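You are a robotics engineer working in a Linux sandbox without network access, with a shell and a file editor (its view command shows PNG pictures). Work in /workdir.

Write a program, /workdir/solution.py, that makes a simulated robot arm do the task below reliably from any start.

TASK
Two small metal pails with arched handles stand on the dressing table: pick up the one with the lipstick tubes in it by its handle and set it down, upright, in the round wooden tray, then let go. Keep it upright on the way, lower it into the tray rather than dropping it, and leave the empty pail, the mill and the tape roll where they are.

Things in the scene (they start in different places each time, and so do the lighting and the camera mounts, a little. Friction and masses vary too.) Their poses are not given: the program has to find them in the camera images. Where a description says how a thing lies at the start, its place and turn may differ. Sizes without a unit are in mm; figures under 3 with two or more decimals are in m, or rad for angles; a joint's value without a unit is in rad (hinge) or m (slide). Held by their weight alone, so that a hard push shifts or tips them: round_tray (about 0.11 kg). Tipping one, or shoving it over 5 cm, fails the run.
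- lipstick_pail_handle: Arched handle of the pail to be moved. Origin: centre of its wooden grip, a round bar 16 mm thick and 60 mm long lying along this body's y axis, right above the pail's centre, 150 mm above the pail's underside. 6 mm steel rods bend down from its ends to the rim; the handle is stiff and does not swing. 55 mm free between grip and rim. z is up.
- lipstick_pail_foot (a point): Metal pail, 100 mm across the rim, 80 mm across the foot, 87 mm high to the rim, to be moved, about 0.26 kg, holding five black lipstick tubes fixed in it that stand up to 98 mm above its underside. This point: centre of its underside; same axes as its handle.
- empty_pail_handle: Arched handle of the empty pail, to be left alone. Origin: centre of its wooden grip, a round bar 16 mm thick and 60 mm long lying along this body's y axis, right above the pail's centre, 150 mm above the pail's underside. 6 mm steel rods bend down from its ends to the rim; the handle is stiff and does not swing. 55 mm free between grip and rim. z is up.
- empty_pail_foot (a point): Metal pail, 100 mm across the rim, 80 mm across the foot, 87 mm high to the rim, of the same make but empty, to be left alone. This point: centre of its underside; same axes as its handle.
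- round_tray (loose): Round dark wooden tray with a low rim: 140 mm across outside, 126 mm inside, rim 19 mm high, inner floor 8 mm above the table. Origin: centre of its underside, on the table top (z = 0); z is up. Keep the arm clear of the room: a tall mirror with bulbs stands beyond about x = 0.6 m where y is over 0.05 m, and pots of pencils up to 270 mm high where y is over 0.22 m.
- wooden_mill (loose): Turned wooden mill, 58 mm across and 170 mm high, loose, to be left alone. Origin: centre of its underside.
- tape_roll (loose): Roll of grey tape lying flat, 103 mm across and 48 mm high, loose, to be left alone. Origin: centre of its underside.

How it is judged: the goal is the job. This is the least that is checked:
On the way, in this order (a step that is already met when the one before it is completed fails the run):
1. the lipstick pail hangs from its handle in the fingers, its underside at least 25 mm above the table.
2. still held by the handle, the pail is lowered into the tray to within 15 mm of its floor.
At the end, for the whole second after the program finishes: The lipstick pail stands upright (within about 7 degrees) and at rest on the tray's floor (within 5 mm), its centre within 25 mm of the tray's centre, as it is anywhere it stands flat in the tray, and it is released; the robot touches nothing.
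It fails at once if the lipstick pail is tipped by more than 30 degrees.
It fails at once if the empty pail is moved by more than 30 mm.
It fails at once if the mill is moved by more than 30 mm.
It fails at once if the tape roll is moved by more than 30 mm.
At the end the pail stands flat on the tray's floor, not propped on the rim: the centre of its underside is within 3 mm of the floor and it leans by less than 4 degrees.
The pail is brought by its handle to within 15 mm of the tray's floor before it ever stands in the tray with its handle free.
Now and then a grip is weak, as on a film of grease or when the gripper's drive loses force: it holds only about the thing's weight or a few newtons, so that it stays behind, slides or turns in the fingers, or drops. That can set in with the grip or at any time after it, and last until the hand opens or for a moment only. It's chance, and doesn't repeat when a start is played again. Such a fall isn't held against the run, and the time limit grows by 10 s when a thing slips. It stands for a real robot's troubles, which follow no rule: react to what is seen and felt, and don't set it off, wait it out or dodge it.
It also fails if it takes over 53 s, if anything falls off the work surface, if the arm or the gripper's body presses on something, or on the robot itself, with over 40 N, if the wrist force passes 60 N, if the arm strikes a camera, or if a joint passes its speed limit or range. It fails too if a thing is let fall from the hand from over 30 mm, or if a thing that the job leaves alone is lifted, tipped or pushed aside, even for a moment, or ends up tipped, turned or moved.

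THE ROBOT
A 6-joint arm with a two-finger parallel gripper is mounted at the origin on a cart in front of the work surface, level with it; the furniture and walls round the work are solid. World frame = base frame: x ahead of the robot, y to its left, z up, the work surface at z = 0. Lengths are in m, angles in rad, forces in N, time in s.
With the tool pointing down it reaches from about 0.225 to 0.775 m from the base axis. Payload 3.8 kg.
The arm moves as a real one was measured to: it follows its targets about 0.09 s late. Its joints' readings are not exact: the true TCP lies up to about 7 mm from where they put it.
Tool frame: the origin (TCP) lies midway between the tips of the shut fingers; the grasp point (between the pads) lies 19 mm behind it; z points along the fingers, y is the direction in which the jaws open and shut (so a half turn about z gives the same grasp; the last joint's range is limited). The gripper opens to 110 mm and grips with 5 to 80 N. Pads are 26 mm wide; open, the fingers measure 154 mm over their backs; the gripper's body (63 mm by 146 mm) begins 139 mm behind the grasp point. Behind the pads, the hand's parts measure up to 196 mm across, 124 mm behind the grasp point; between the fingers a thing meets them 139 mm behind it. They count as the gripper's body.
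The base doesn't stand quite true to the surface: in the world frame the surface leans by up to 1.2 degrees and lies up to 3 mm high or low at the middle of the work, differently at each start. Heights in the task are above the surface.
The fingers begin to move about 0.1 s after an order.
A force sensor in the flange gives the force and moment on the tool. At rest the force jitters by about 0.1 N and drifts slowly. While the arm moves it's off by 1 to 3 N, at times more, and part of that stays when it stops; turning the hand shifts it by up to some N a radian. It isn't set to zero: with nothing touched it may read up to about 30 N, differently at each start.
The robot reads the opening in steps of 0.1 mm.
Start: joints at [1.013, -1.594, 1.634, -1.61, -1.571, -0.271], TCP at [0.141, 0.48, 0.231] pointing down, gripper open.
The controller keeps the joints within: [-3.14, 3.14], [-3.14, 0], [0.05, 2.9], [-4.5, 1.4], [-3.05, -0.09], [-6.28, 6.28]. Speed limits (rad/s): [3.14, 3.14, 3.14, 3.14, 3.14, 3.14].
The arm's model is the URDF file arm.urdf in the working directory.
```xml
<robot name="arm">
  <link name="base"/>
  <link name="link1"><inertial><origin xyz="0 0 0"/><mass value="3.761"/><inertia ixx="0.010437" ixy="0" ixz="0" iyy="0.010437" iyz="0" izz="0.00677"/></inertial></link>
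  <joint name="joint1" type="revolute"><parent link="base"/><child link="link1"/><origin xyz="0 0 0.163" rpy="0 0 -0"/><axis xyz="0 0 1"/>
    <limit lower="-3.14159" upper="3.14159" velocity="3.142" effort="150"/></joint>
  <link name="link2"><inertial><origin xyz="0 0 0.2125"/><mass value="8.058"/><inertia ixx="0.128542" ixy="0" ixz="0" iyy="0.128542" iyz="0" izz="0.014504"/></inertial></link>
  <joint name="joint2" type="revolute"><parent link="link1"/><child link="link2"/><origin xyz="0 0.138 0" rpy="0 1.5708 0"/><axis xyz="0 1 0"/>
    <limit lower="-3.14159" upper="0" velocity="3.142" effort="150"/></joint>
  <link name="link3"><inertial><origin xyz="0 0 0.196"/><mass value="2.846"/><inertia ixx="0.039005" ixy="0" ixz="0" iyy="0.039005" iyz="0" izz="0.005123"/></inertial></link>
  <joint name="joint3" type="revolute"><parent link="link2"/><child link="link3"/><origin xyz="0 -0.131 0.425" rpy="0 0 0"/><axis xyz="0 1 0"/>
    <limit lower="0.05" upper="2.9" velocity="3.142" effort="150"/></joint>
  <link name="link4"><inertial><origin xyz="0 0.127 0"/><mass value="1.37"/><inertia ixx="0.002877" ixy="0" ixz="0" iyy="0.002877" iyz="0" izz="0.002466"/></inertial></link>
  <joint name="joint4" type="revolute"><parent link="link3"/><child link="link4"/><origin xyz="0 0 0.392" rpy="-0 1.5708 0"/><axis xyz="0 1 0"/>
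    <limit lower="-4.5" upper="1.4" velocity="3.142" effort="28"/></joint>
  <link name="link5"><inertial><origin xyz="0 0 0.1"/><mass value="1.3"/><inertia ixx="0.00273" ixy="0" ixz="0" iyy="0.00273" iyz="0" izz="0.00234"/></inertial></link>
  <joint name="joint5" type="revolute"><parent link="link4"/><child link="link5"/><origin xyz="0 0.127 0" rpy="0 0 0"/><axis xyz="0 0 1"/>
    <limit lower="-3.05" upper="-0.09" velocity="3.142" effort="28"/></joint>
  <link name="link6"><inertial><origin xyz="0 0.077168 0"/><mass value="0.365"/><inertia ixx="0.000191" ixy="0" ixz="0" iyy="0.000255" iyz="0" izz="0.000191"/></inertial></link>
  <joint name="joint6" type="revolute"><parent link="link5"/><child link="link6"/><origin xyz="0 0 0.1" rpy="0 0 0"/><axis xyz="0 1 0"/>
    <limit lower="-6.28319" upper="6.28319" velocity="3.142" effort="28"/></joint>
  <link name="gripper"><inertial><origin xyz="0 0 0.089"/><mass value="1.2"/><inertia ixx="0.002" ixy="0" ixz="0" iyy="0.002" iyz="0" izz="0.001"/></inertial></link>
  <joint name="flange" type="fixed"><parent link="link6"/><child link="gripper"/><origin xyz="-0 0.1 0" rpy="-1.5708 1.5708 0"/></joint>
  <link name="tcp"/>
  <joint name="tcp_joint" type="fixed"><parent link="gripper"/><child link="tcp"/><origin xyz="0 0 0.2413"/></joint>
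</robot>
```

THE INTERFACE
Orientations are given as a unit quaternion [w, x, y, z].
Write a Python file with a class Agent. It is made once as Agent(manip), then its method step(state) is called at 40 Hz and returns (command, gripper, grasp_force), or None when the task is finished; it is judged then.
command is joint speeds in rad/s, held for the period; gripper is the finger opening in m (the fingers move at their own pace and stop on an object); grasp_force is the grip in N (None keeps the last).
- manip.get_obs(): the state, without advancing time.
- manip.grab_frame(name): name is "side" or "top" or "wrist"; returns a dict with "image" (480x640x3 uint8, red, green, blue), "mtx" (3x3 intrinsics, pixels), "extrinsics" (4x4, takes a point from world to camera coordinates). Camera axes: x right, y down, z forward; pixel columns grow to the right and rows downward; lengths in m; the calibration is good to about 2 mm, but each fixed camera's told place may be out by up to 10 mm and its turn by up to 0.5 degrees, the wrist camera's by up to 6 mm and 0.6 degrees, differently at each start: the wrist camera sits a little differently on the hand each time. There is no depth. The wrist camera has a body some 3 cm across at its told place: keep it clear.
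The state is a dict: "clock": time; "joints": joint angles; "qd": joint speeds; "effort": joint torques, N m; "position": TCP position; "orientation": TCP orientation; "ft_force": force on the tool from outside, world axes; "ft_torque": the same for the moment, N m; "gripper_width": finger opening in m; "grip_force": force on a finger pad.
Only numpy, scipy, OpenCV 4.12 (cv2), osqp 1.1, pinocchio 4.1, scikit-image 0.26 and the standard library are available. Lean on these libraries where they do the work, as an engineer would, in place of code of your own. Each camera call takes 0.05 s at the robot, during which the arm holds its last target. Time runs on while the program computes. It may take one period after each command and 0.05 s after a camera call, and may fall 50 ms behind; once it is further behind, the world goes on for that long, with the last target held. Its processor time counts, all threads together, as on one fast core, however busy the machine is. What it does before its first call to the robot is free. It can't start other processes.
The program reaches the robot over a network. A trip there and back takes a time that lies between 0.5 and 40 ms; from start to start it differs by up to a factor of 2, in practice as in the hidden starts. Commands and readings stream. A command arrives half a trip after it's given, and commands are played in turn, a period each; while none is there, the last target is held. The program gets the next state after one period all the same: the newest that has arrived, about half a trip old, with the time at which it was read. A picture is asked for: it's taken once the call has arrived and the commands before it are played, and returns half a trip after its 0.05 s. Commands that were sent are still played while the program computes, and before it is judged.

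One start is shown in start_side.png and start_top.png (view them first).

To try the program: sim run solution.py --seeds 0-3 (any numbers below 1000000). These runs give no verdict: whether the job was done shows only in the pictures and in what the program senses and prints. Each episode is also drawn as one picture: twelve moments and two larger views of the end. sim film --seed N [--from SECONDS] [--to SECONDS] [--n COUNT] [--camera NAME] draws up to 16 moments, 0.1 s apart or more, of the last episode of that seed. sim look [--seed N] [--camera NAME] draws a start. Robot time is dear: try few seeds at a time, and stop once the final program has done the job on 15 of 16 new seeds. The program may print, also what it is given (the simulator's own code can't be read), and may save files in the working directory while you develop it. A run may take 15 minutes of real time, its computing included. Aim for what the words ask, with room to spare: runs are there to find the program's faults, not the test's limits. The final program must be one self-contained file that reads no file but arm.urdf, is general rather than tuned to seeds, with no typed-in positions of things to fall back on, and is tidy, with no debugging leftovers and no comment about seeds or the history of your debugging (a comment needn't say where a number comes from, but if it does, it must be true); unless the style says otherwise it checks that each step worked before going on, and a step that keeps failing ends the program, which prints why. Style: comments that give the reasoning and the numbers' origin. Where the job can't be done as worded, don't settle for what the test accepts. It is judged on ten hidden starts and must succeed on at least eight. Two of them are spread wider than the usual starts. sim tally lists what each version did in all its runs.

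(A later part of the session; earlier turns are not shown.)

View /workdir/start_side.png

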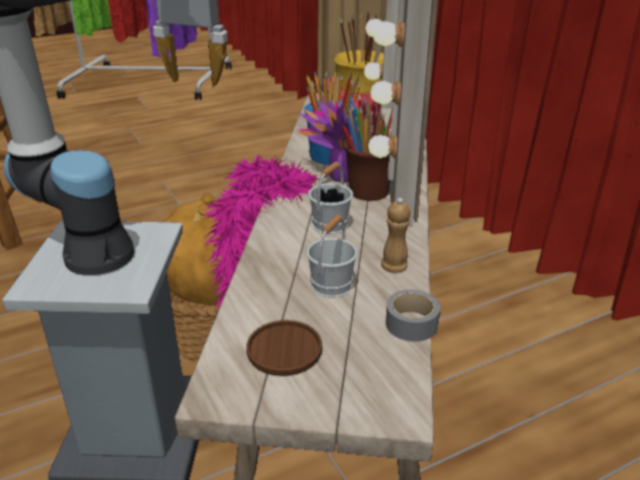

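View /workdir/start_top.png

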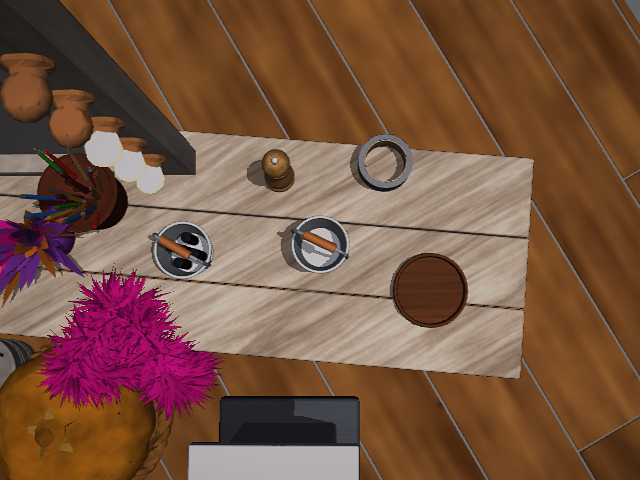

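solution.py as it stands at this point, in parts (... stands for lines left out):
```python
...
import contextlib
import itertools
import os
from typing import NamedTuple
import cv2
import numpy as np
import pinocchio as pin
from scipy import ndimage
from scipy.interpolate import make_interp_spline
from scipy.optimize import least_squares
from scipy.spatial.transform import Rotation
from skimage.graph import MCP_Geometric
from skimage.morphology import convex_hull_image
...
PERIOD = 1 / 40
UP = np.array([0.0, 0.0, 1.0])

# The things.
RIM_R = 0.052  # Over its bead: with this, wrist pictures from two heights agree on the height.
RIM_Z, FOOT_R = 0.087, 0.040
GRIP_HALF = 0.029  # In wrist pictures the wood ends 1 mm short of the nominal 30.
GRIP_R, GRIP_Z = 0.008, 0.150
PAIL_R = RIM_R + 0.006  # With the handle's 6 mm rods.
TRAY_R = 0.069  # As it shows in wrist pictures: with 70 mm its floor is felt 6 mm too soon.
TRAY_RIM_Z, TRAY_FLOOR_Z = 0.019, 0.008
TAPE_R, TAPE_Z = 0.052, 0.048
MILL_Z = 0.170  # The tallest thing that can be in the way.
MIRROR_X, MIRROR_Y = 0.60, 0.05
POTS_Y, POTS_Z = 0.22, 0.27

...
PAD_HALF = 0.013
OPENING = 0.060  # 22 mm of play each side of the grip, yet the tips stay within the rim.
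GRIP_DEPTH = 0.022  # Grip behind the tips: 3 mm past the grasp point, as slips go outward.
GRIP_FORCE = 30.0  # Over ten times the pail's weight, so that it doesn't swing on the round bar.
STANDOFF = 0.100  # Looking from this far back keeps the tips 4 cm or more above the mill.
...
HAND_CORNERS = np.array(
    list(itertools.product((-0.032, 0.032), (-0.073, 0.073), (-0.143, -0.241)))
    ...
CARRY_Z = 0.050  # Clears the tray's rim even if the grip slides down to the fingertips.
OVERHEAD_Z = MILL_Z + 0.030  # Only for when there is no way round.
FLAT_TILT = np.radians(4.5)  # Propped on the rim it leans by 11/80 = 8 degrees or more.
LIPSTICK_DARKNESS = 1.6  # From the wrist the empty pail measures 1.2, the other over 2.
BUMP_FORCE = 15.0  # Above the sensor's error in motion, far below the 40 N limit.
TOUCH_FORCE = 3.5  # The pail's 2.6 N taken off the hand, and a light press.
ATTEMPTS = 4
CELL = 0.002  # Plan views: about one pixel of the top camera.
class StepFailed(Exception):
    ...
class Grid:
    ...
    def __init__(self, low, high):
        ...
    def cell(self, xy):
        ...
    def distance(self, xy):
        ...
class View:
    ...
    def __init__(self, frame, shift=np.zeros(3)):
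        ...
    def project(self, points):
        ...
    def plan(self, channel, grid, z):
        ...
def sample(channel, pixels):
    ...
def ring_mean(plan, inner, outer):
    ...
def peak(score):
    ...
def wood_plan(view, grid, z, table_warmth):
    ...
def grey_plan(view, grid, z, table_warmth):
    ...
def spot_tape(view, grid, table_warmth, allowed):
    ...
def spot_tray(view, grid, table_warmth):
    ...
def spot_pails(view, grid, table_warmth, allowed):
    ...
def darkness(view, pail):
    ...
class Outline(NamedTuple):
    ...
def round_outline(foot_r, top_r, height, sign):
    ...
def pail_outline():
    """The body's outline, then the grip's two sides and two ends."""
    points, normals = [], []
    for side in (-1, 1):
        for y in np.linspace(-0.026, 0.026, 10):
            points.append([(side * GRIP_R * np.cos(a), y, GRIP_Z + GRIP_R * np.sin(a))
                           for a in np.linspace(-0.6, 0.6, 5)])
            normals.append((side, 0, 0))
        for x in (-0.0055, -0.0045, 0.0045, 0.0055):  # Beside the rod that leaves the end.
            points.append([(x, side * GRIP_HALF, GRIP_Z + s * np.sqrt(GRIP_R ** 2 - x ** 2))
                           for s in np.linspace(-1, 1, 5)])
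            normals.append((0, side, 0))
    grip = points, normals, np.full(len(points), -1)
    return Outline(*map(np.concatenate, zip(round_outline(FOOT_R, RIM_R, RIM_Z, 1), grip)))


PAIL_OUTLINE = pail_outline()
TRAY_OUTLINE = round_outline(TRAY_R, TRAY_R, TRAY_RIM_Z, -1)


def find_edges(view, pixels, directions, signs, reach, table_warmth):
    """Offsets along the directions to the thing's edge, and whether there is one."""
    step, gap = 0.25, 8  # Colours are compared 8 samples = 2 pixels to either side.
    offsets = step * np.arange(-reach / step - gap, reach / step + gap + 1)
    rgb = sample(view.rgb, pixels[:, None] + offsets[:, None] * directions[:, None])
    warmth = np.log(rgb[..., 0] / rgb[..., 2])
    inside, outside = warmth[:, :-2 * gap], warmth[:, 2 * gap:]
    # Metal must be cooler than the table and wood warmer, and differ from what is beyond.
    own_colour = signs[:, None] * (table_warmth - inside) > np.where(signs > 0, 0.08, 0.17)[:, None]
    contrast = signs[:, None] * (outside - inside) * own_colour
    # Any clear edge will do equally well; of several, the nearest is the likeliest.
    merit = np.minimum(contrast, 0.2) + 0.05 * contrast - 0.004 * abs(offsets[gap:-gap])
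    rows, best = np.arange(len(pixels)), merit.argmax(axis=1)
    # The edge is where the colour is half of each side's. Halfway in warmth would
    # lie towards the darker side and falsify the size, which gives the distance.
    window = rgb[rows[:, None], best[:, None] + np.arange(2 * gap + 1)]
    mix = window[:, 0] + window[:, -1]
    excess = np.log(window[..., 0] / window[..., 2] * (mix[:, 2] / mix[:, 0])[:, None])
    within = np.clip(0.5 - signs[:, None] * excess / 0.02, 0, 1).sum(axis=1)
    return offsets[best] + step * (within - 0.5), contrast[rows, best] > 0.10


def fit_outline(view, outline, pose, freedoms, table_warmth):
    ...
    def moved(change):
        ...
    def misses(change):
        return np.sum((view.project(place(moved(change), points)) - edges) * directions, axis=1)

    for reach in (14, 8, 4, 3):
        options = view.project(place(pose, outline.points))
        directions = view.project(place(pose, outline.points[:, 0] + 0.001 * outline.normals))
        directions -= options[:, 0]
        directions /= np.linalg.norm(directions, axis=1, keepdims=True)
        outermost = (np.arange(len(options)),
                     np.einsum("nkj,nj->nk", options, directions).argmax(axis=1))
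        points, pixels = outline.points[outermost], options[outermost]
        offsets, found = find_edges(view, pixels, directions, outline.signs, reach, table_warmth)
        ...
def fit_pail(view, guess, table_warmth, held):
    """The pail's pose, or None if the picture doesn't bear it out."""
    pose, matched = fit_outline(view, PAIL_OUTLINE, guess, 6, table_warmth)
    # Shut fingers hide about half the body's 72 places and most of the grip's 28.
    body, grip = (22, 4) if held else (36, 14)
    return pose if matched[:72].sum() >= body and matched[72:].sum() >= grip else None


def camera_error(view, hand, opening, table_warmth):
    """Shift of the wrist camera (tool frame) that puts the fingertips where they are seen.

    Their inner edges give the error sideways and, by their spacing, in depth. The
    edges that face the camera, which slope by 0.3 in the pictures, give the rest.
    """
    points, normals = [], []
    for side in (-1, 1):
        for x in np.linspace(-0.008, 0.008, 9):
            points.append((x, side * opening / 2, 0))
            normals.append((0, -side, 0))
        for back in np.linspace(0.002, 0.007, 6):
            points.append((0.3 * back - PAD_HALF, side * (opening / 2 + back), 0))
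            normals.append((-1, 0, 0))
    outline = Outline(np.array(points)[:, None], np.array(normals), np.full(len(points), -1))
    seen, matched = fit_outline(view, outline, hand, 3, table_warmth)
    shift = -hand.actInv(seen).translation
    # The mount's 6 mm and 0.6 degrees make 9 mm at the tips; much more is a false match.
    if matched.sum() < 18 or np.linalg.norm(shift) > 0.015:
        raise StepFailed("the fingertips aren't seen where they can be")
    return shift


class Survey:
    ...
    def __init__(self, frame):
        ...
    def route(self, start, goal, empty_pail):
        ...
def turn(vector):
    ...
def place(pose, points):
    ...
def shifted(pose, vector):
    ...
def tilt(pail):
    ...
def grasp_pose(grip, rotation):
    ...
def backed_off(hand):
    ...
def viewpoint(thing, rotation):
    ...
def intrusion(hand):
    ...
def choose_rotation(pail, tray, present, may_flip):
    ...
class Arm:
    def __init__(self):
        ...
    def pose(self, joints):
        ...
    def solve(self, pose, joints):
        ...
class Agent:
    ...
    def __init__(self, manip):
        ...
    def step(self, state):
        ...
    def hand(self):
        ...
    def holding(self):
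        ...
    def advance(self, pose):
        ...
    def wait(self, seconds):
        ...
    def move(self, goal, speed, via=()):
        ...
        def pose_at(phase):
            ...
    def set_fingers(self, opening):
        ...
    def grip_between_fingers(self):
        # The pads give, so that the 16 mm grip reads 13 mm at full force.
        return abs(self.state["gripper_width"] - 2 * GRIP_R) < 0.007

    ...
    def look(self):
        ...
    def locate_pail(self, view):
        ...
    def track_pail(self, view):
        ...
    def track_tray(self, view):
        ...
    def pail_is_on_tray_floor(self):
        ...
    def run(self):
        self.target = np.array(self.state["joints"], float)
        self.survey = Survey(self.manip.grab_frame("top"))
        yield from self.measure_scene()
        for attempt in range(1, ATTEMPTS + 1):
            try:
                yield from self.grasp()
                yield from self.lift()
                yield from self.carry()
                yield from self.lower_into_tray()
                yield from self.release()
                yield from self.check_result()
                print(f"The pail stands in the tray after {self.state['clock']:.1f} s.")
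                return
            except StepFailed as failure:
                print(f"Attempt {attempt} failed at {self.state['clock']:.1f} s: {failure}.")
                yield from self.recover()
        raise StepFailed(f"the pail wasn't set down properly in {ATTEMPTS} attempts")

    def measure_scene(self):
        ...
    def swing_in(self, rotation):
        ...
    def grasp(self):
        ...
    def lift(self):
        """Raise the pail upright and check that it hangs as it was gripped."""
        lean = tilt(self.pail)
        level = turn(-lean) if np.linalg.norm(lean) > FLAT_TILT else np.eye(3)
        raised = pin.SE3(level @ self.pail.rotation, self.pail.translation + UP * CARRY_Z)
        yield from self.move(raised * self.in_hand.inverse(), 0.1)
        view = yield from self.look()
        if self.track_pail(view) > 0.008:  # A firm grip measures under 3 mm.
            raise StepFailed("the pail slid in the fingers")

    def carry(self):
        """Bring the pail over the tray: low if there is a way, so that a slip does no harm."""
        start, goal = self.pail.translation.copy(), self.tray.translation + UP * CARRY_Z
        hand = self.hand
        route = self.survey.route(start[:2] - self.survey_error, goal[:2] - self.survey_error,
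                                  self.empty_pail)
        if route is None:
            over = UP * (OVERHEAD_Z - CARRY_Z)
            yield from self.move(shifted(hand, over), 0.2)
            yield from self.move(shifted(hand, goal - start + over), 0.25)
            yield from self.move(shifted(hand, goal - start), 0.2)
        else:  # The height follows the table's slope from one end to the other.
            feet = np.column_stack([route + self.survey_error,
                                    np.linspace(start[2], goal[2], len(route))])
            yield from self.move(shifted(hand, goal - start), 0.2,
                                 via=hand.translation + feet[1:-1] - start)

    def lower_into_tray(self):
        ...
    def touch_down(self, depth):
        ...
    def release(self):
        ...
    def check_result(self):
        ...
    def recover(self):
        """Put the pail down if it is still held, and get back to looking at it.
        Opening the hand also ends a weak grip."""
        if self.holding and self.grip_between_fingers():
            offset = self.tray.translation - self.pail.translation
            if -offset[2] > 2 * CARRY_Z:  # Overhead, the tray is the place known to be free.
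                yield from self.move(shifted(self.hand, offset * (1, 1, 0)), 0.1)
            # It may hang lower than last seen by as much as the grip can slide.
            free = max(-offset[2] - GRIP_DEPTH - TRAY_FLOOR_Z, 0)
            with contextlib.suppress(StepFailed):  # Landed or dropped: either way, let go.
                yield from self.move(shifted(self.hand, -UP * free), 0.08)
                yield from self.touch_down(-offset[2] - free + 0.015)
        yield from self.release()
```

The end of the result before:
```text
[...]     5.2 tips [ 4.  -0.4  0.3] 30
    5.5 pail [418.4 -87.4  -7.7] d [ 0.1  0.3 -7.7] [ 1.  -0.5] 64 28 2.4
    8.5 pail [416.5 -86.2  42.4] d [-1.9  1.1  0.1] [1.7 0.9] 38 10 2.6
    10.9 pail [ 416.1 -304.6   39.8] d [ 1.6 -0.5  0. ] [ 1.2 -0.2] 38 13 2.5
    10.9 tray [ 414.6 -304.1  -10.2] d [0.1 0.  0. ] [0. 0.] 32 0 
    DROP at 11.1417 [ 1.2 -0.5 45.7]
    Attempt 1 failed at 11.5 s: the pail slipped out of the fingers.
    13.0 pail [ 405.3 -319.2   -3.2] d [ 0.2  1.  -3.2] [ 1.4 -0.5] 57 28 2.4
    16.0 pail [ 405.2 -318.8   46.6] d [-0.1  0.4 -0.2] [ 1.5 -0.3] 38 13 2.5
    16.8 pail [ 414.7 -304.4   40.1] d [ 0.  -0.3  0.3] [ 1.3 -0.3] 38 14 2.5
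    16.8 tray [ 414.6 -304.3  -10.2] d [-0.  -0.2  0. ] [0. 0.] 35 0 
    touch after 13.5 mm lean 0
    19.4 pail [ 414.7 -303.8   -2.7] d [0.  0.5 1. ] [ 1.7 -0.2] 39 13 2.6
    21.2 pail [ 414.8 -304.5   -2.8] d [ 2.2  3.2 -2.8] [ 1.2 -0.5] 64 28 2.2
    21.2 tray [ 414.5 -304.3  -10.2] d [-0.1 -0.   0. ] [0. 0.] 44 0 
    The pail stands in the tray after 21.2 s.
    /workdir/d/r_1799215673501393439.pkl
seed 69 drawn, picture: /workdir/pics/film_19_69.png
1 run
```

```bash
cd /workdir; cat > t9.py <<'E'
from solution import *
import pickle,glob
np.set_printoptions(precision=1,suppress=True,linewidth=170)
A=Arm();I=[]
for p in ['d/r_1799215629528893118.pkl','d/r_1799215627295341290.pkl','d/r_1799215393399487915.pkl','d/r_1799215397850566488.pkl','d/r_1799215673501393439.pkl','d/r_1799215584531593933.pkl']:
    fr,log=pickle.load(open(p,'rb'));S=Survey(fr[0][1])
    k=[i for i,x in enumerate(fr) if x[0]['gripper_width']<.02][0]
    st,f,q=fr[k-1];v=View(f);c=st['position'][:2];g=Grid(c-.22,c+.22)
    P=fit_pail(v,spot_pails(v,g,S.table_warmth,g.distance(c)<.1)[0],S.table_warmth,False)
    st,f,q=fr[k];v=View(f);G=shifted(P,UP*.05)
    Q,m=fit_outline(v,PAIL_OUTLINE,G,6,S.table_warmth);print(1e3*(Q.translation-G.translation),np.degrees(tilt(Q)-tilt(G)),m[:72].sum(),m[72:].sum(),st['gripper_width'])
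    im=cv2.resize(f['image'][160:350,240:400,::-1],None,fx=4,fy=4,interpolation=cv2.INTER_NEAREST)
    for k,q in enumerate(v.project(place(Q,PAIL_OUTLINE.points))):
        for a in (q[-1:] if k<72 else q[2:3]): cv2.circle(im,tuple(np.int32((a-(240,160)+.5)*4)),2,(0,255,0) if m[k] else (0,0,255),-1)
    I.append(im)
cv2.imwrite('m.png',np.vstack([np.hstack(I[:3]),np.hstack(I[3:])]))
E
python t9.py
```

View /workdir/m.png

```text
[ 0.3 -0.3 -1.9] [-0.  -0.2  0. ] 46 9 0.012927
[-1.9  1.  -3.9] [0.4 1.  0. ] 40 9 0.011397999999999998
[ 0.4  0.9 -0.2] [0.6 0.  0. ] 53 8 0.013066
[ 0.3 -2.  -0. ] [-1.4 -0.4  0. ] 35 12 0.013066
[-1.8  1.1  0.1] [0.7 1.3 0. ] 38 11 0.012927
[-1.2  1.7 -0.1] [1.2 0.7 0. ] 41 10 0.012927
```

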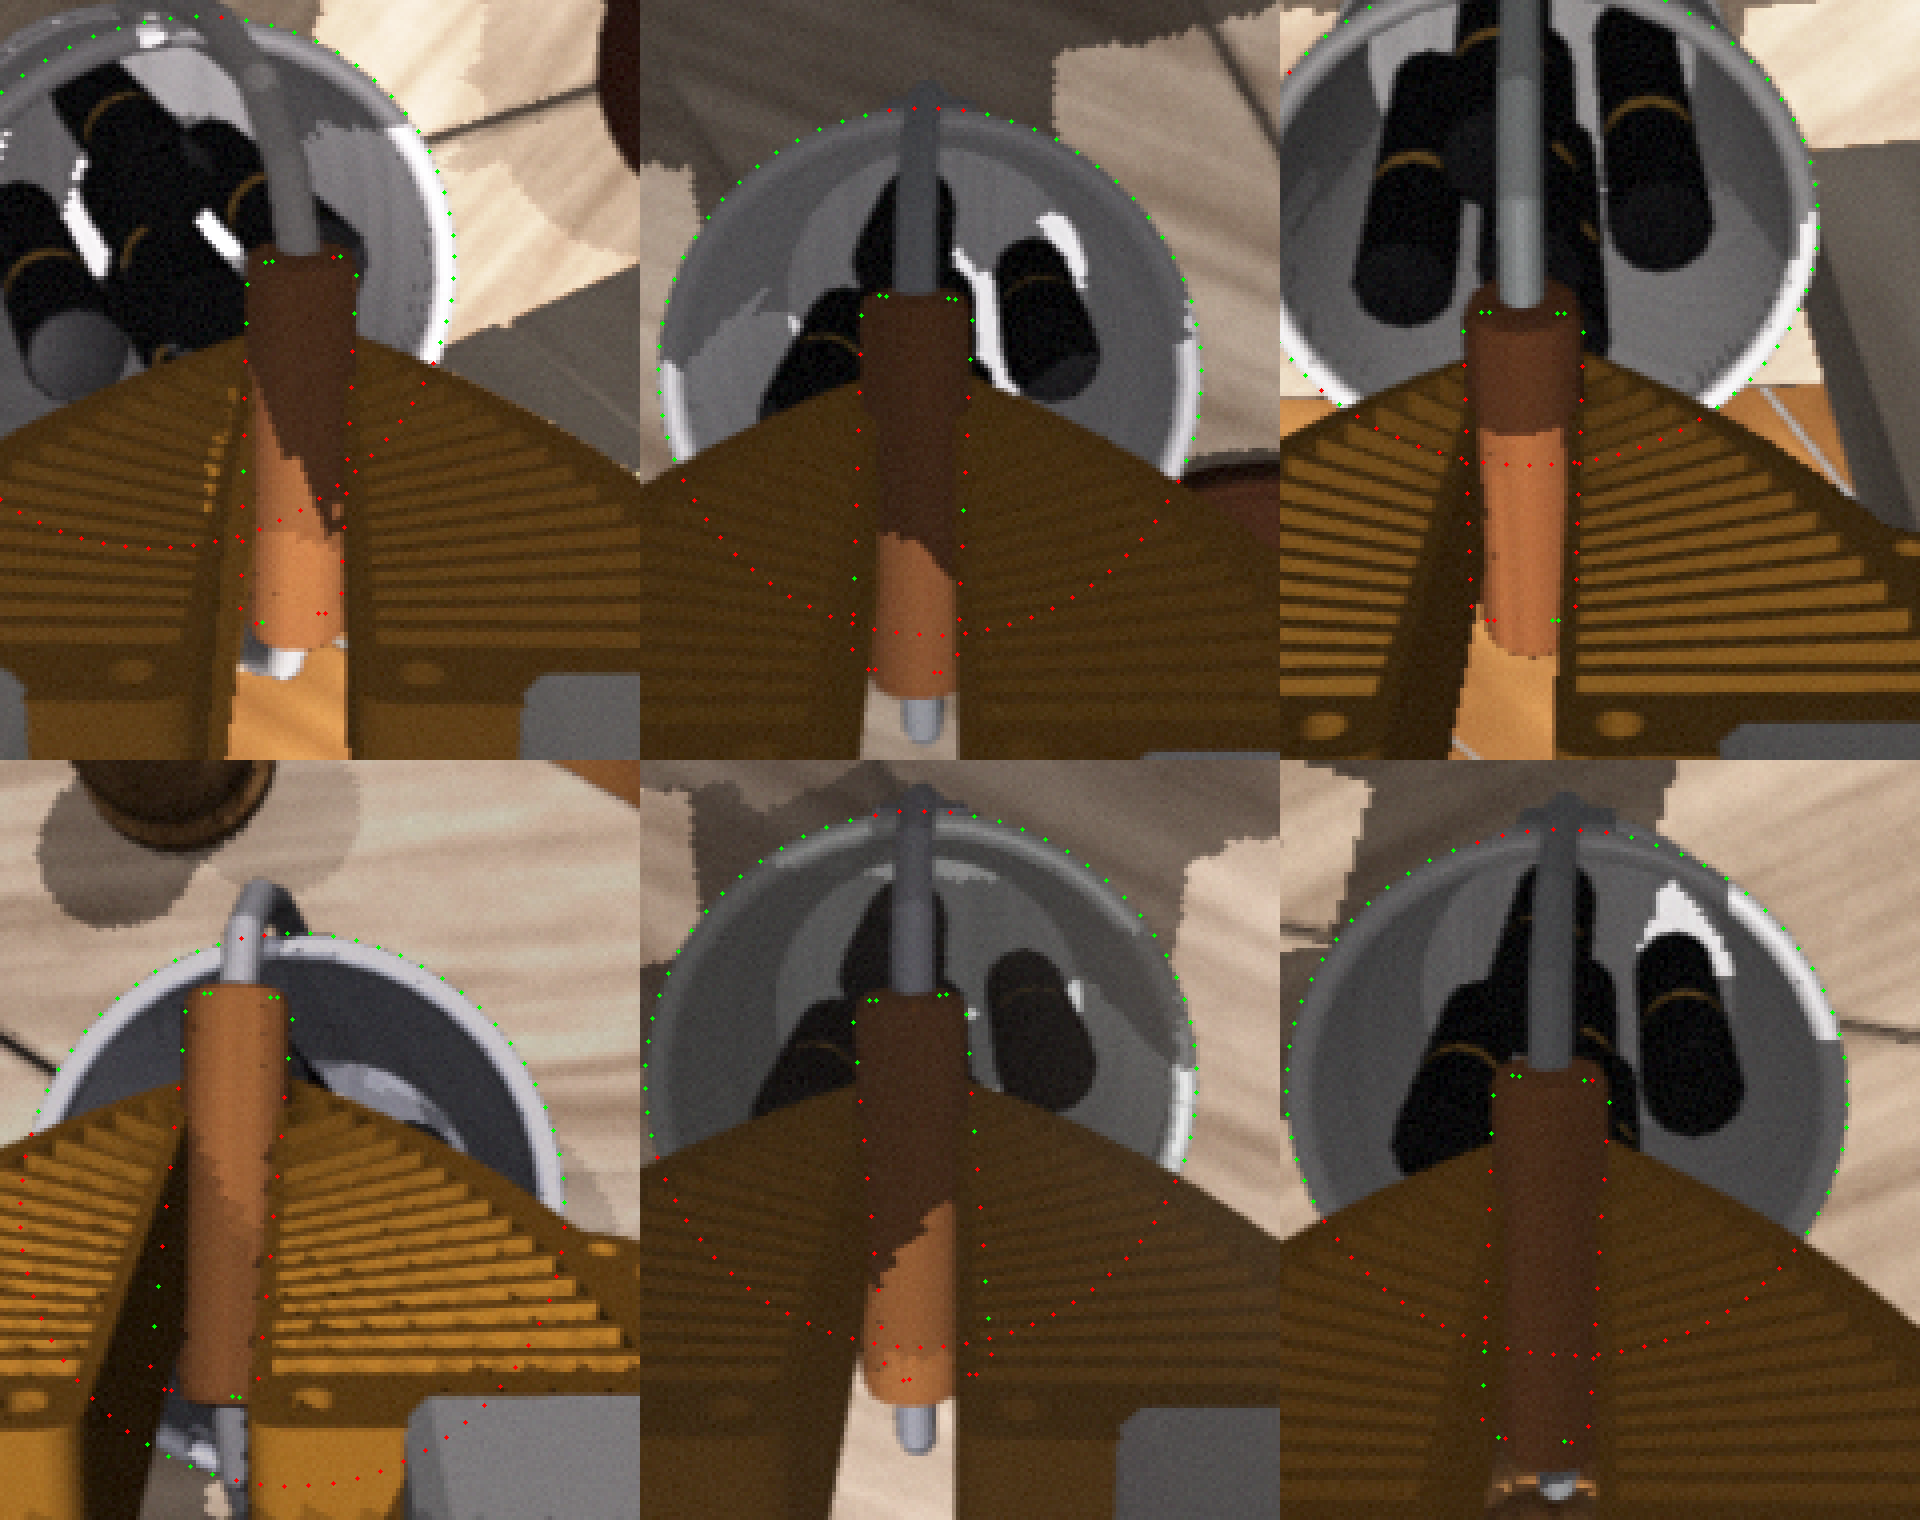

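```bash
cd /workdir; python - <<'E'
import pickle,numpy as np
np.set_printoptions(precision=1,suppress=True)
for p,a,b,k in(('d/r_1799215404198071869.pkl',6.9,8.3,2),('d/r_1799215627295341290.pkl',8.0,9.6,2),('d/r_1799215584531593933.pkl',12.1,12.8,1)):
    fr,log=pickle.load(open(p,'rb'));print(p)
    for st,q,o in log[::k]:
        if a<st['clock']<b: print('%.2f z%.1f w%.1f g%.1f'%(st['clock'],1e3*st['position'][2],1e3*st['gripper_width'],st['grip_force']),st['ft_force'],o)
E
```

```text
d/r_1799215404198071869.pkl
6.92 z122.0 w50.9 g0.0 [-12.4   3.2  -3.4] 0.0
6.97 z122.0 w34.1 g0.0 [-12.1   3.3  -3.5] 0.0
7.02 z122.1 w15.0 g2.0 [-12.2   5.   -2.6] 0.0
7.07 z122.0 w12.9 g30.0 [-12.5   3.8  -4.4] 0.0
7.12 z121.9 w12.9 g30.0 [-12.5   3.5  -4.5] 0.0
7.17 z121.9 w12.9 g30.0 [-12.5   3.2  -4.5] 0.0
7.22 z122.0 w12.0 g22.3 [-12.6   3.3  -3.8] 0.0
7.27 z122.0 w13.6 g8.0 [-12.5   3.5  -3.9] 0.0
7.32 z122.0 w13.8 g7.0 [-12.2   3.4  -4. ] 0.0
7.37 z122.3 w13.9 g6.9 [-12.    3.4  -4.7] 0.0
7.42 z122.9 w13.9 g6.8 [-12.2   2.8  -4.7] 0.0
7.47 z124.3 w13.9 g6.8 [-12.6   2.4  -4.7] 0.0
7.52 z126.3 w13.9 g6.8 [-12.9   2.5  -5.4] 0.0
7.57 z129.2 w13.9 g6.8 [-12.9   3.   -5.7] 0.0
7.62 z132.8 w13.9 g6.8 [-13.    2.7  -5.4] 0.0
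7.67 z137.0 w13.9 g6.8 [-12.    3.6  -5.3] 0.0
7.72 z141.6 w13.9 g6.8 [-12.4   3.8  -5. ] 0.0
7.77 z146.5 w13.1 g6.7 [-12.5   3.7  -2.6] 0.0
7.82 z151.7 w7.2 g3.3 [-12.3   3.3   1.7] 0.0
7.87 z156.5 w2.5 g0.0 [-12.4   3.6  -2.9] 0.0
7.92 z160.4 w0.8 g0.0 [-12.1   3.1  -3.3] 0.06
7.97 z163.0 w0.4 g0.0 [-12.7   2.9  -3.5] 0.06
8.02 z164.0 w0.4 g0.0 [-12.6   2.9  -3.4] 0.06
8.07 z164.3 w9.6 g0.0 [-12.5   3.1  -3.4] 0.06
8.12 z164.4 w26.4 g0.0 [-12.8   3.4  -3.7] 0.06
8.17 z164.3 w45.5 g0.0 [-12.8   3.4  -3.4] 0.06
8.22 z164.3 w54.9 g0.0 [-12.8   3.1  -3.5] 0.06
8.27 z164.3 w58.2 g0.0 [-12.9   3.3  -3.7] 0.06
d/r_1799215627295341290.pkl
8.01 z123.9 w60.0 g0.0 [ -3.6 -11.6  -8.1] 0.0
8.06 z123.9 w55.2 g0.0 [ -3.4 -11.6  -8.4] 0.0
8.11 z123.9 w40.2 g0.0 [ -3.3 -11.6  -8.4] 0.0
8.16 z124.0 w21.1 g0.0 [ -3.4 -11.6  -8.2] 0.0
8.21 z123.9 w12.9 g30.0 [ -2.9 -11.8  -9.5] 0.0
8.26 z123.9 w12.9 g30.0 [ -3.5 -11.5  -8.8] 0.0
8.31 z123.9 w12.9 g30.0 [ -3.9 -11.6  -8.8] 0.0
8.36 z123.9 w12.9 g30.0 [ -3.8 -11.6  -8.9] 0.0
8.41 z123.9 w12.9 g30.0 [ -3.9 -11.6  -8.9] 0.0
8.46 z123.9 w12.9 g30.0 [ -3.5 -11.5  -9.5] 0.0
8.51 z124.0 w12.9 g30.0 [ -3.5 -11.2 -10.7] 0.0
8.56 z124.4 w12.9 g30.0 [ -3.6 -11.3 -10.6] 0.0
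8.61 z125.5 w12.9 g30.0 [ -3.8 -12.1 -11.6] 0.0
8.66 z127.3 w12.9 g30.0 [ -4.  -12.2 -11.8] 0.0
8.71 z129.9 w12.9 g30.0 [ -3.6 -11.9 -11.2] 0.0
8.76 z133.3 w12.9 g30.0 [ -2.8 -11.3 -11.8] 0.0
8.81 z137.3 w12.9 g30.0 [ -3.7 -11.4 -11.7] 0.0
8.86 z141.8 w12.9 g30.0 [ -3.9 -11.7 -11.6] 0.0
8.91 z146.7 w12.9 g30.0 [ -3.7 -12.2 -10.9] 0.0
8.96 z151.6 w12.9 g30.0 [ -4.1 -12.4 -11. ] 0.0
9.01 z156.4 w12.9 g30.0 [ -4.1 -11.9 -10.5] 0.0
9.06 z160.8 w12.9 g30.0 [ -4.6 -11.8 -10.6] 0.0
9.11 z164.8 w12.9 g30.0 [ -4.1 -11.9 -10.9] 0.0
9.16 z168.0 w12.9 g30.0 [ -3.3 -11.2 -10.4] 0.0
9.21 z170.5 w12.9 g30.0 [ -4.1 -12.1 -10.6] 0.0
9.26 z172.2 w11.8 g31.4 [ -3.9 -11.6 -10. ] 0.0
9.31 z173.2 w12.8 g14.7 [ -3.7 -11.9 -10.3] 0.0
9.36 z173.6 w12.9 g13.5 [ -3.3 -11.1 -10.8] 0.0
9.41 z173.7 w11.4 g30.0 [ -3.6 -11.3 -11. ] 0.0
9.46 z173.8 w11.4 g30.0 [ -3.5 -11.5 -11.1] 0.0
9.51 z173.8 w11.4 g30.0 [ -3.3 -11.4 -11.4] 0.0
9.56 z173.8 w11.4 g30.0 [ -3.3 -11.3 -11.1] 0.0
d/r_1799215584531593933.pkl
12.12 z172.9 w12.9 g30.0 [ 0.5 -9.2 -2.3] 0.0
12.15 z172.9 w12.9 g30.0 [-0.5 -9.4 -2.2] 0.0
12.18 z172.9 w12.9 g30.0 [ 0.2 -8.6 -2.9] 0.0
12.20 z172.8 w12.9 g30.0 [-0.2 -9.4 -2.4] 0.0
12.22 z172.8 w12.9 g30.0 [-0.5 -9.6 -2.1] 0.0
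12.25 z172.8 w12.9 g30.0 [-0.3 -9.7 -2.3] 0.0
12.28 z172.7 w13.6 g13.7 [-0.5 -9.3 -2.2] 0.0
12.30 z172.7 w17.4 g0.0 [-0.6 -9.9  0. ] 0.0
12.32 z172.8 w20.0 g0.0 [-0.5 -9.6  0.1] 0.0
12.35 z172.8 w21.7 g0.0 [-0.1 -9.8 -0.3] 0.0
12.38 z172.8 w22.7 g0.0 [-0.7 -9.2 -0.4] 0.0
12.40 z172.8 w23.2 g0.0 [-0.2 -8.2 -0.1] 0.0
12.43 z172.8 w23.5 g0.0 [-0.7 -7.9  1. ] 0.0
12.45 z172.7 w23.8 g0.0 [-0.2 -9.3  0.7] 0.0
12.47 z172.7 w23.8 g0.0 [ -0.6 -11.    0.2] 0.06
12.50 z172.7 w23.9 g0.0 [  0.1 -11.5   0.1] 0.06
12.53 z172.6 w23.4 g0.0 [ -0.2 -11.6  -0.2] 0.06
12.55 z172.6 w19.2 g0.0 [  0.1 -12.   -0.7] 0.06
12.57 z172.5 w12.5 g0.0 [  0.  -10.4  -0.6] 0.06
12.60 z172.5 w9.3 g0.0 [-0.2 -9.8 -0.3] 0.06
12.62 z172.5 w13.6 g0.0 [-0.2 -9.7 -0.4] 0.06
12.65 z172.6 w20.4 g0.0 [-0.2 -9.3 -0.3] 0.06
12.68 z172.6 w28.6 g0.0 [-0.  -9.3 -0.4] 0.06
12.70 z172.6 w37.9 g0.0 [ 0.2 -9.2 -0.4] 0.06
12.72 z172.6 w46.7 g0.0 [ 0.3 -9.1 -0.4] 0.06
12.75 z172.6 w52.1 g0.0 [ 0.1 -9.2 -0.4] 0.06
12.78 z172.6 w55.3 g0.0 [ 0.4 -9.3 -0.3] 0.06
```

```bash
cd /workdir; python - <<'E'
s=open('solution.py').read()
def rep(a,b):
    global s
    assert s.count(a)==1,a
    s=s.replace(a,b)
rep("# As it shows in wrist pictures: with 70 mm its floor is felt 6 mm too soon.","# Nominally 70 mm; with this, its floor is seen at the height where it is felt.")
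rep('''else -1.
''','''else -1.
    backdrop: float = 0.3  # How much warmer than the table it may be outside a wooden edge.
''')
rep("    return Outline(*map(np.concatenate, zip(round_outline(FOOT_R, RIM_R, RIM_Z, 1), grip)))","    body = round_outline(FOOT_R, RIM_R, RIM_Z, 1)\n    return Outline(*map(np.concatenate, zip(body[:3], grip)))")
rep("def find_edges(view, pixels, directions, signs, reach, table_warmth):","def find_edges(view, outline, pixels, directions, reach, table_warmth):")
rep("find_edges(view, pixels, directions, outline.signs, reach, table_warmth)","find_edges(view, outline, pixels, directions, reach, table_warmth)")
a=s.index("    warmth = np.log(rgb[..., 0] / rgb[..., 2])\n    inside");b=s.index("    # Any clear edge")
s=s[:a]+'''    warmth = np.log(rgb[..., 0] / rgb[..., 2]) - table_warmth
    inside, outside = warmth[:, :-2 * gap], warmth[:, 2 * gap:]
    # Metal must be cooler than the table and wood warmer. Wood against the fingers
    # doesn't count: they are so dark that their noise would pass for edges.
    signs = outline.signs[:, None]
    credible = np.where(signs > 0, inside < -0.08, (inside > 0.17) & (outside < outline.backdrop))
    contrast = signs * (outside - inside) * credible
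'''+s[b:]
rep("0.5 - signs[:, None] * excess","0.5 - signs * excess")
rep("    outline = Outline(np.array(points)[:, None], np.array(normals), np.full(len(points), -1))","    outline = Outline(np.array(points)[:, None], np.array(normals), np.full(len(points), -1),\n                      backdrop=np.inf)")
rep('''    pose, matched = fit_outline(view, PAIL_OUTLINE, guess, 6, table_warmth)
    # Shut fingers hide about half the body's 72 places and most of the grip's 28.
    body, grip = (22, 4) if held else (36, 14)
''','''    # Between flat pads it can't turn about the vertical. Shut fingers hide about
    # half the body's 72 places and most of the grip's 28.
    freedoms, body, grip = (5, 22, 0) if held else (6, 36, 12)
    pose, matched = fit_outline(view, PAIL_OUTLINE, guess, freedoms, table_warmth)
''')
rep('''    # The mount's 6 mm and 0.6 degrees make 9 mm at the tips; much more is a false match.
    if matched.sum() < 18 or np.linalg.norm(shift) > 0.015:
        raise StepFailed("the fingertips aren't seen where they can be")
''','''    # The mount's 6 mm and 0.6 degrees make 9 mm at the tips; much more is a false match.
    # Those 9 mm are within the play of the open fingers, so the job can go on regardless.
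    if matched.sum() < 18 or np.linalg.norm(shift) > 0.015:
        print("The fingertips aren't seen clearly: using the wrist camera's told pose.")
        return np.zeros(3)
''')
rep('''        # The pads give, so that the 16 mm grip reads 13 mm at full force.
        return abs(self.state["gripper_width"] - 2 * GRIP_R) < 0.007
''','''        # The pads give, so the 16 mm grip reads 13 mm, and less once it has slid towards
        # the tips. Only nearly shut fingers mean that it is gone and that they may open.
        return 0.004 < self.state["gripper_width"] < 2 * GRIP_R + 0.007
''')
rep('''            raise StepFailed("the pail slid in the fingers")
''','''            raise StepFailed("the pail slid in the fingers")
        if self.state["grip_force"] < GRIP_FORCE / 2:
            raise StepFailed("the grip is too weak to carry with")
''')
rep('''        yield from self.measure_scene()
        for attempt in range(1, ATTEMPTS + 1):
            try:
''','''        for attempt in range(1, ATTEMPTS + 1):
            try:
                if self.tray is None:
                    yield from self.measure_scene()
''')
rep('''                yield from self.recover()
''','''                if self.tray is not None:
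                    yield from self.recover()
''')
rep('''        """Put the pail down if it is still held, and get back to looking at it.
        Opening the hand also ends a weak grip."""''','''        """Put the pail down if it is still held, and get back to looking at it."""''')
rep("def carry(self):\n","def carry(self):\n")
open('solution.py','w').write(s)
E
sed -i 's/PAIL_OUTLINE,G,6/PAIL_OUTLINE,G,5/' t9.py; python t9.py
cat > inj_tail.py <<'E'

_A2=Agent; _S=Survey
class Survey(_S):
    def __init__(s,f): super().__init__(f); s.pails.reverse()
class Agent(_A2):
    n=0
    def lift(s):
        yield from super().lift(); s.n+=1
        if s.n==1: raise StepFailed('injected')
E
cat solution.py dbg_tail.py > dbg.py; cat dbg.py inj_tail.py > inj.py; sim run inj.py --seeds 24,53
```

```text
[ 0.1 -0.2 -1.4] [-0.  -0.1  0. ] 46 11 0.012927
[-1.1  0.2 -3.4] [-0.1  0.3  0. ] 41 12 0.011397999999999998
[ 0.4  0.5 -0.3] [ 0.3 -0.1  0. ] 55 6 0.013066
[-0.4 -0.4 -0.7] [-0.3  0.2  0. ] 35 10 0.013066
[-0.3  0.   0.6] [-0.1  0.2  0. ] 39 13 0.012927
[-1.6  0.3 -0.4] [0.1 0.8 0. ] 42 8 0.012927
seed 24: ran (33.2 s, 0.1 s of it while the program computed)
  peaks (forces smoothed over 0.04 s; joint_speed as a share of its limit): {'wrist_N': 5.62, 'joint_speed': 0.63}
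  printed:
    5.4 tray [545.2 148.1  -4.3] d [ 13.2 -21.9  -4.3] [0. 0.] 72 0 
    5.4 tray [545.1 148.   -4.1] d [-0.1 -0.1  0.2] [0. 0.] 72 0 
    7.9 pail [ 477.6 -284.3   -9.2] d [ 4.6  5.7 -9.2] [0.2 0.3] 68 28 1.2
    11.3 tray [541.9 147.8  -5.8] d [  9.9 -22.2  -5.8] [0. 0.] 72 0 
    11.3 tray [541.8 147.8  -5.7] d [-0.1 -0.   0.1] [0. 0.] 72 0 
    13.0 pail [ 574.7 -102.3   -6. ] d [ 4.9  3.9 -6. ] [0.2 0.7] 68 27 9.7
    13.0 tips [ 5.2 -4.6  8.4] 24
    13.3 pail [579.2 -94.2 -11.5] d [  6.5   6.1 -11.5] [0.2 0.7] 68 27 9.3
    16.3 pail [579.3 -92.8  37.9] d [ 0.1  1.4 -0.6] [1.1 1.2] 52 7 7.3
    Attempt 1 failed at 16.3 s: injected.
    touch after 31.8 mm lean 21
    22.0 pail [580.2 -95.1 -11.6] d [  6.8   5.7 -11.6] [0.3 0.6] 67 27 9.6
    25.0 pail [580.  -93.8  38.1] d [-0.1  1.3 -0.3] [1.  1.3] 51 4 7.3
    27.8 pail [546.4 156.   38.4] d [ 0.   0.1 -0.4] [1.2 1.2] 50 9 7.6
    27.8 tray [545.8 156.2 -11.2] d [-0.6  0.2  0. ] [0. 0.] 42 0 
    touch after 10.2 mm lean 21
    30.1 pail [545.5 156.    0.2] d [-0.3 -0.2  1.7] [1.  1.4] 48 8 7.3
    31.8 pail [545.5 154.4   1. ] d [2.  2.5 1. ] [0.1 0.7] 65 27 9.1
    31.8 tray [546.3 156.1 -11.2] d [ 0.5 -0.   0. ] [0. 0.] 45 0 
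    The pail stands in the tray after 31.8 s.
    /workdir/d/r_1799215791366945093.pkl
seed 53: ran (30.04 s, 0.1 s of it while the program computed)
  peaks (forces smoothed over 0.04 s; joint_speed as a share of its limit): {'wrist_N': 10.54, 'joint_speed': 0.62}
  printed:
    3.5 tray [473.5 -81.2  -4.3] d [-2.5 10.8 -4.3] [0. 0.] 72 0 
    3.5 tray [473.5 -81.2  -4.3] d [0. 0. 0.] [0. 0.] 72 0 
    5.0 pail [ 509.6 -332.5   -5. ] d [-1.8  0.7 -5. ] [0.5 1.5] 65 28 1.1
    8.4 tray [474.2 -82.9  -7.6] d [-1.8  9.1 -7.6] [0. 0.] 67 0 
    8.4 tray [474.2 -82.9  -7.6] d [-0.  0. -0.] [0. 0.] 67 0 
    9.9 pail [539.  148.3  -6.9] d [ 0.8 -0.8 -6.9] [-0.5  2.7] 56 27 3.1
    9.9 tips [ 1.1 -2.4 -1.2] 30
    10.2 pail [540.9 149.   -4.9] d [-0.1 -1.3 -4.9] [-0.5  2.7] 56 27 3.1
    13.2 pail [541.5 149.2  43.4] d [ 0.6  0.2 -1.7] [-0.4  2.9] 40 10 3.3
    Attempt 1 failed at 13.2 s: injected.
    touch after 32.0 mm lean 21
    18.9 pail [541.1 148.6  -4.8] d [-0.4 -0.6 -4.8] [-0.6  2.6] 56 28 3.2
    21.9 pail [541.5 148.7  43.3] d [ 0.4  0.1 -1.9] [-0.5  2.9] 40 11 3.3
    24.6 pail [476.  -82.2  44.6] d [-0.1  0.   0.2] [-0.5  2.9] 40 10 3.5
    24.6 tray [475.6 -82.7  -5.6] d [-0.5 -0.4  0. ] [0. 0.] 40 0 
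    touch after 11.0 mm lean 21
    26.9 pail [475.9 -81.8   4.5] d [0.4 0.8 1.1] [-0.1  3. ] 40 10 3.6
    28.7 pail [475.4 -82.5   6. ] d [-2.5 -2.7  6. ] [-0.4  2.6] 55 28 3.6
    28.7 tray [475.9 -82.5  -5.6] d [0.3 0.2 0. ] [0. 0.] 40 0 
    The pail stands in the tray after 28.7 s.
    /workdir/d/r_1799215789449795942.pkl
seed 24 drawn, picture: /workdir/pics/film_21_24.png
seed 53 drawn, picture: /workdir/pics/film_21_53.png
2 run
```

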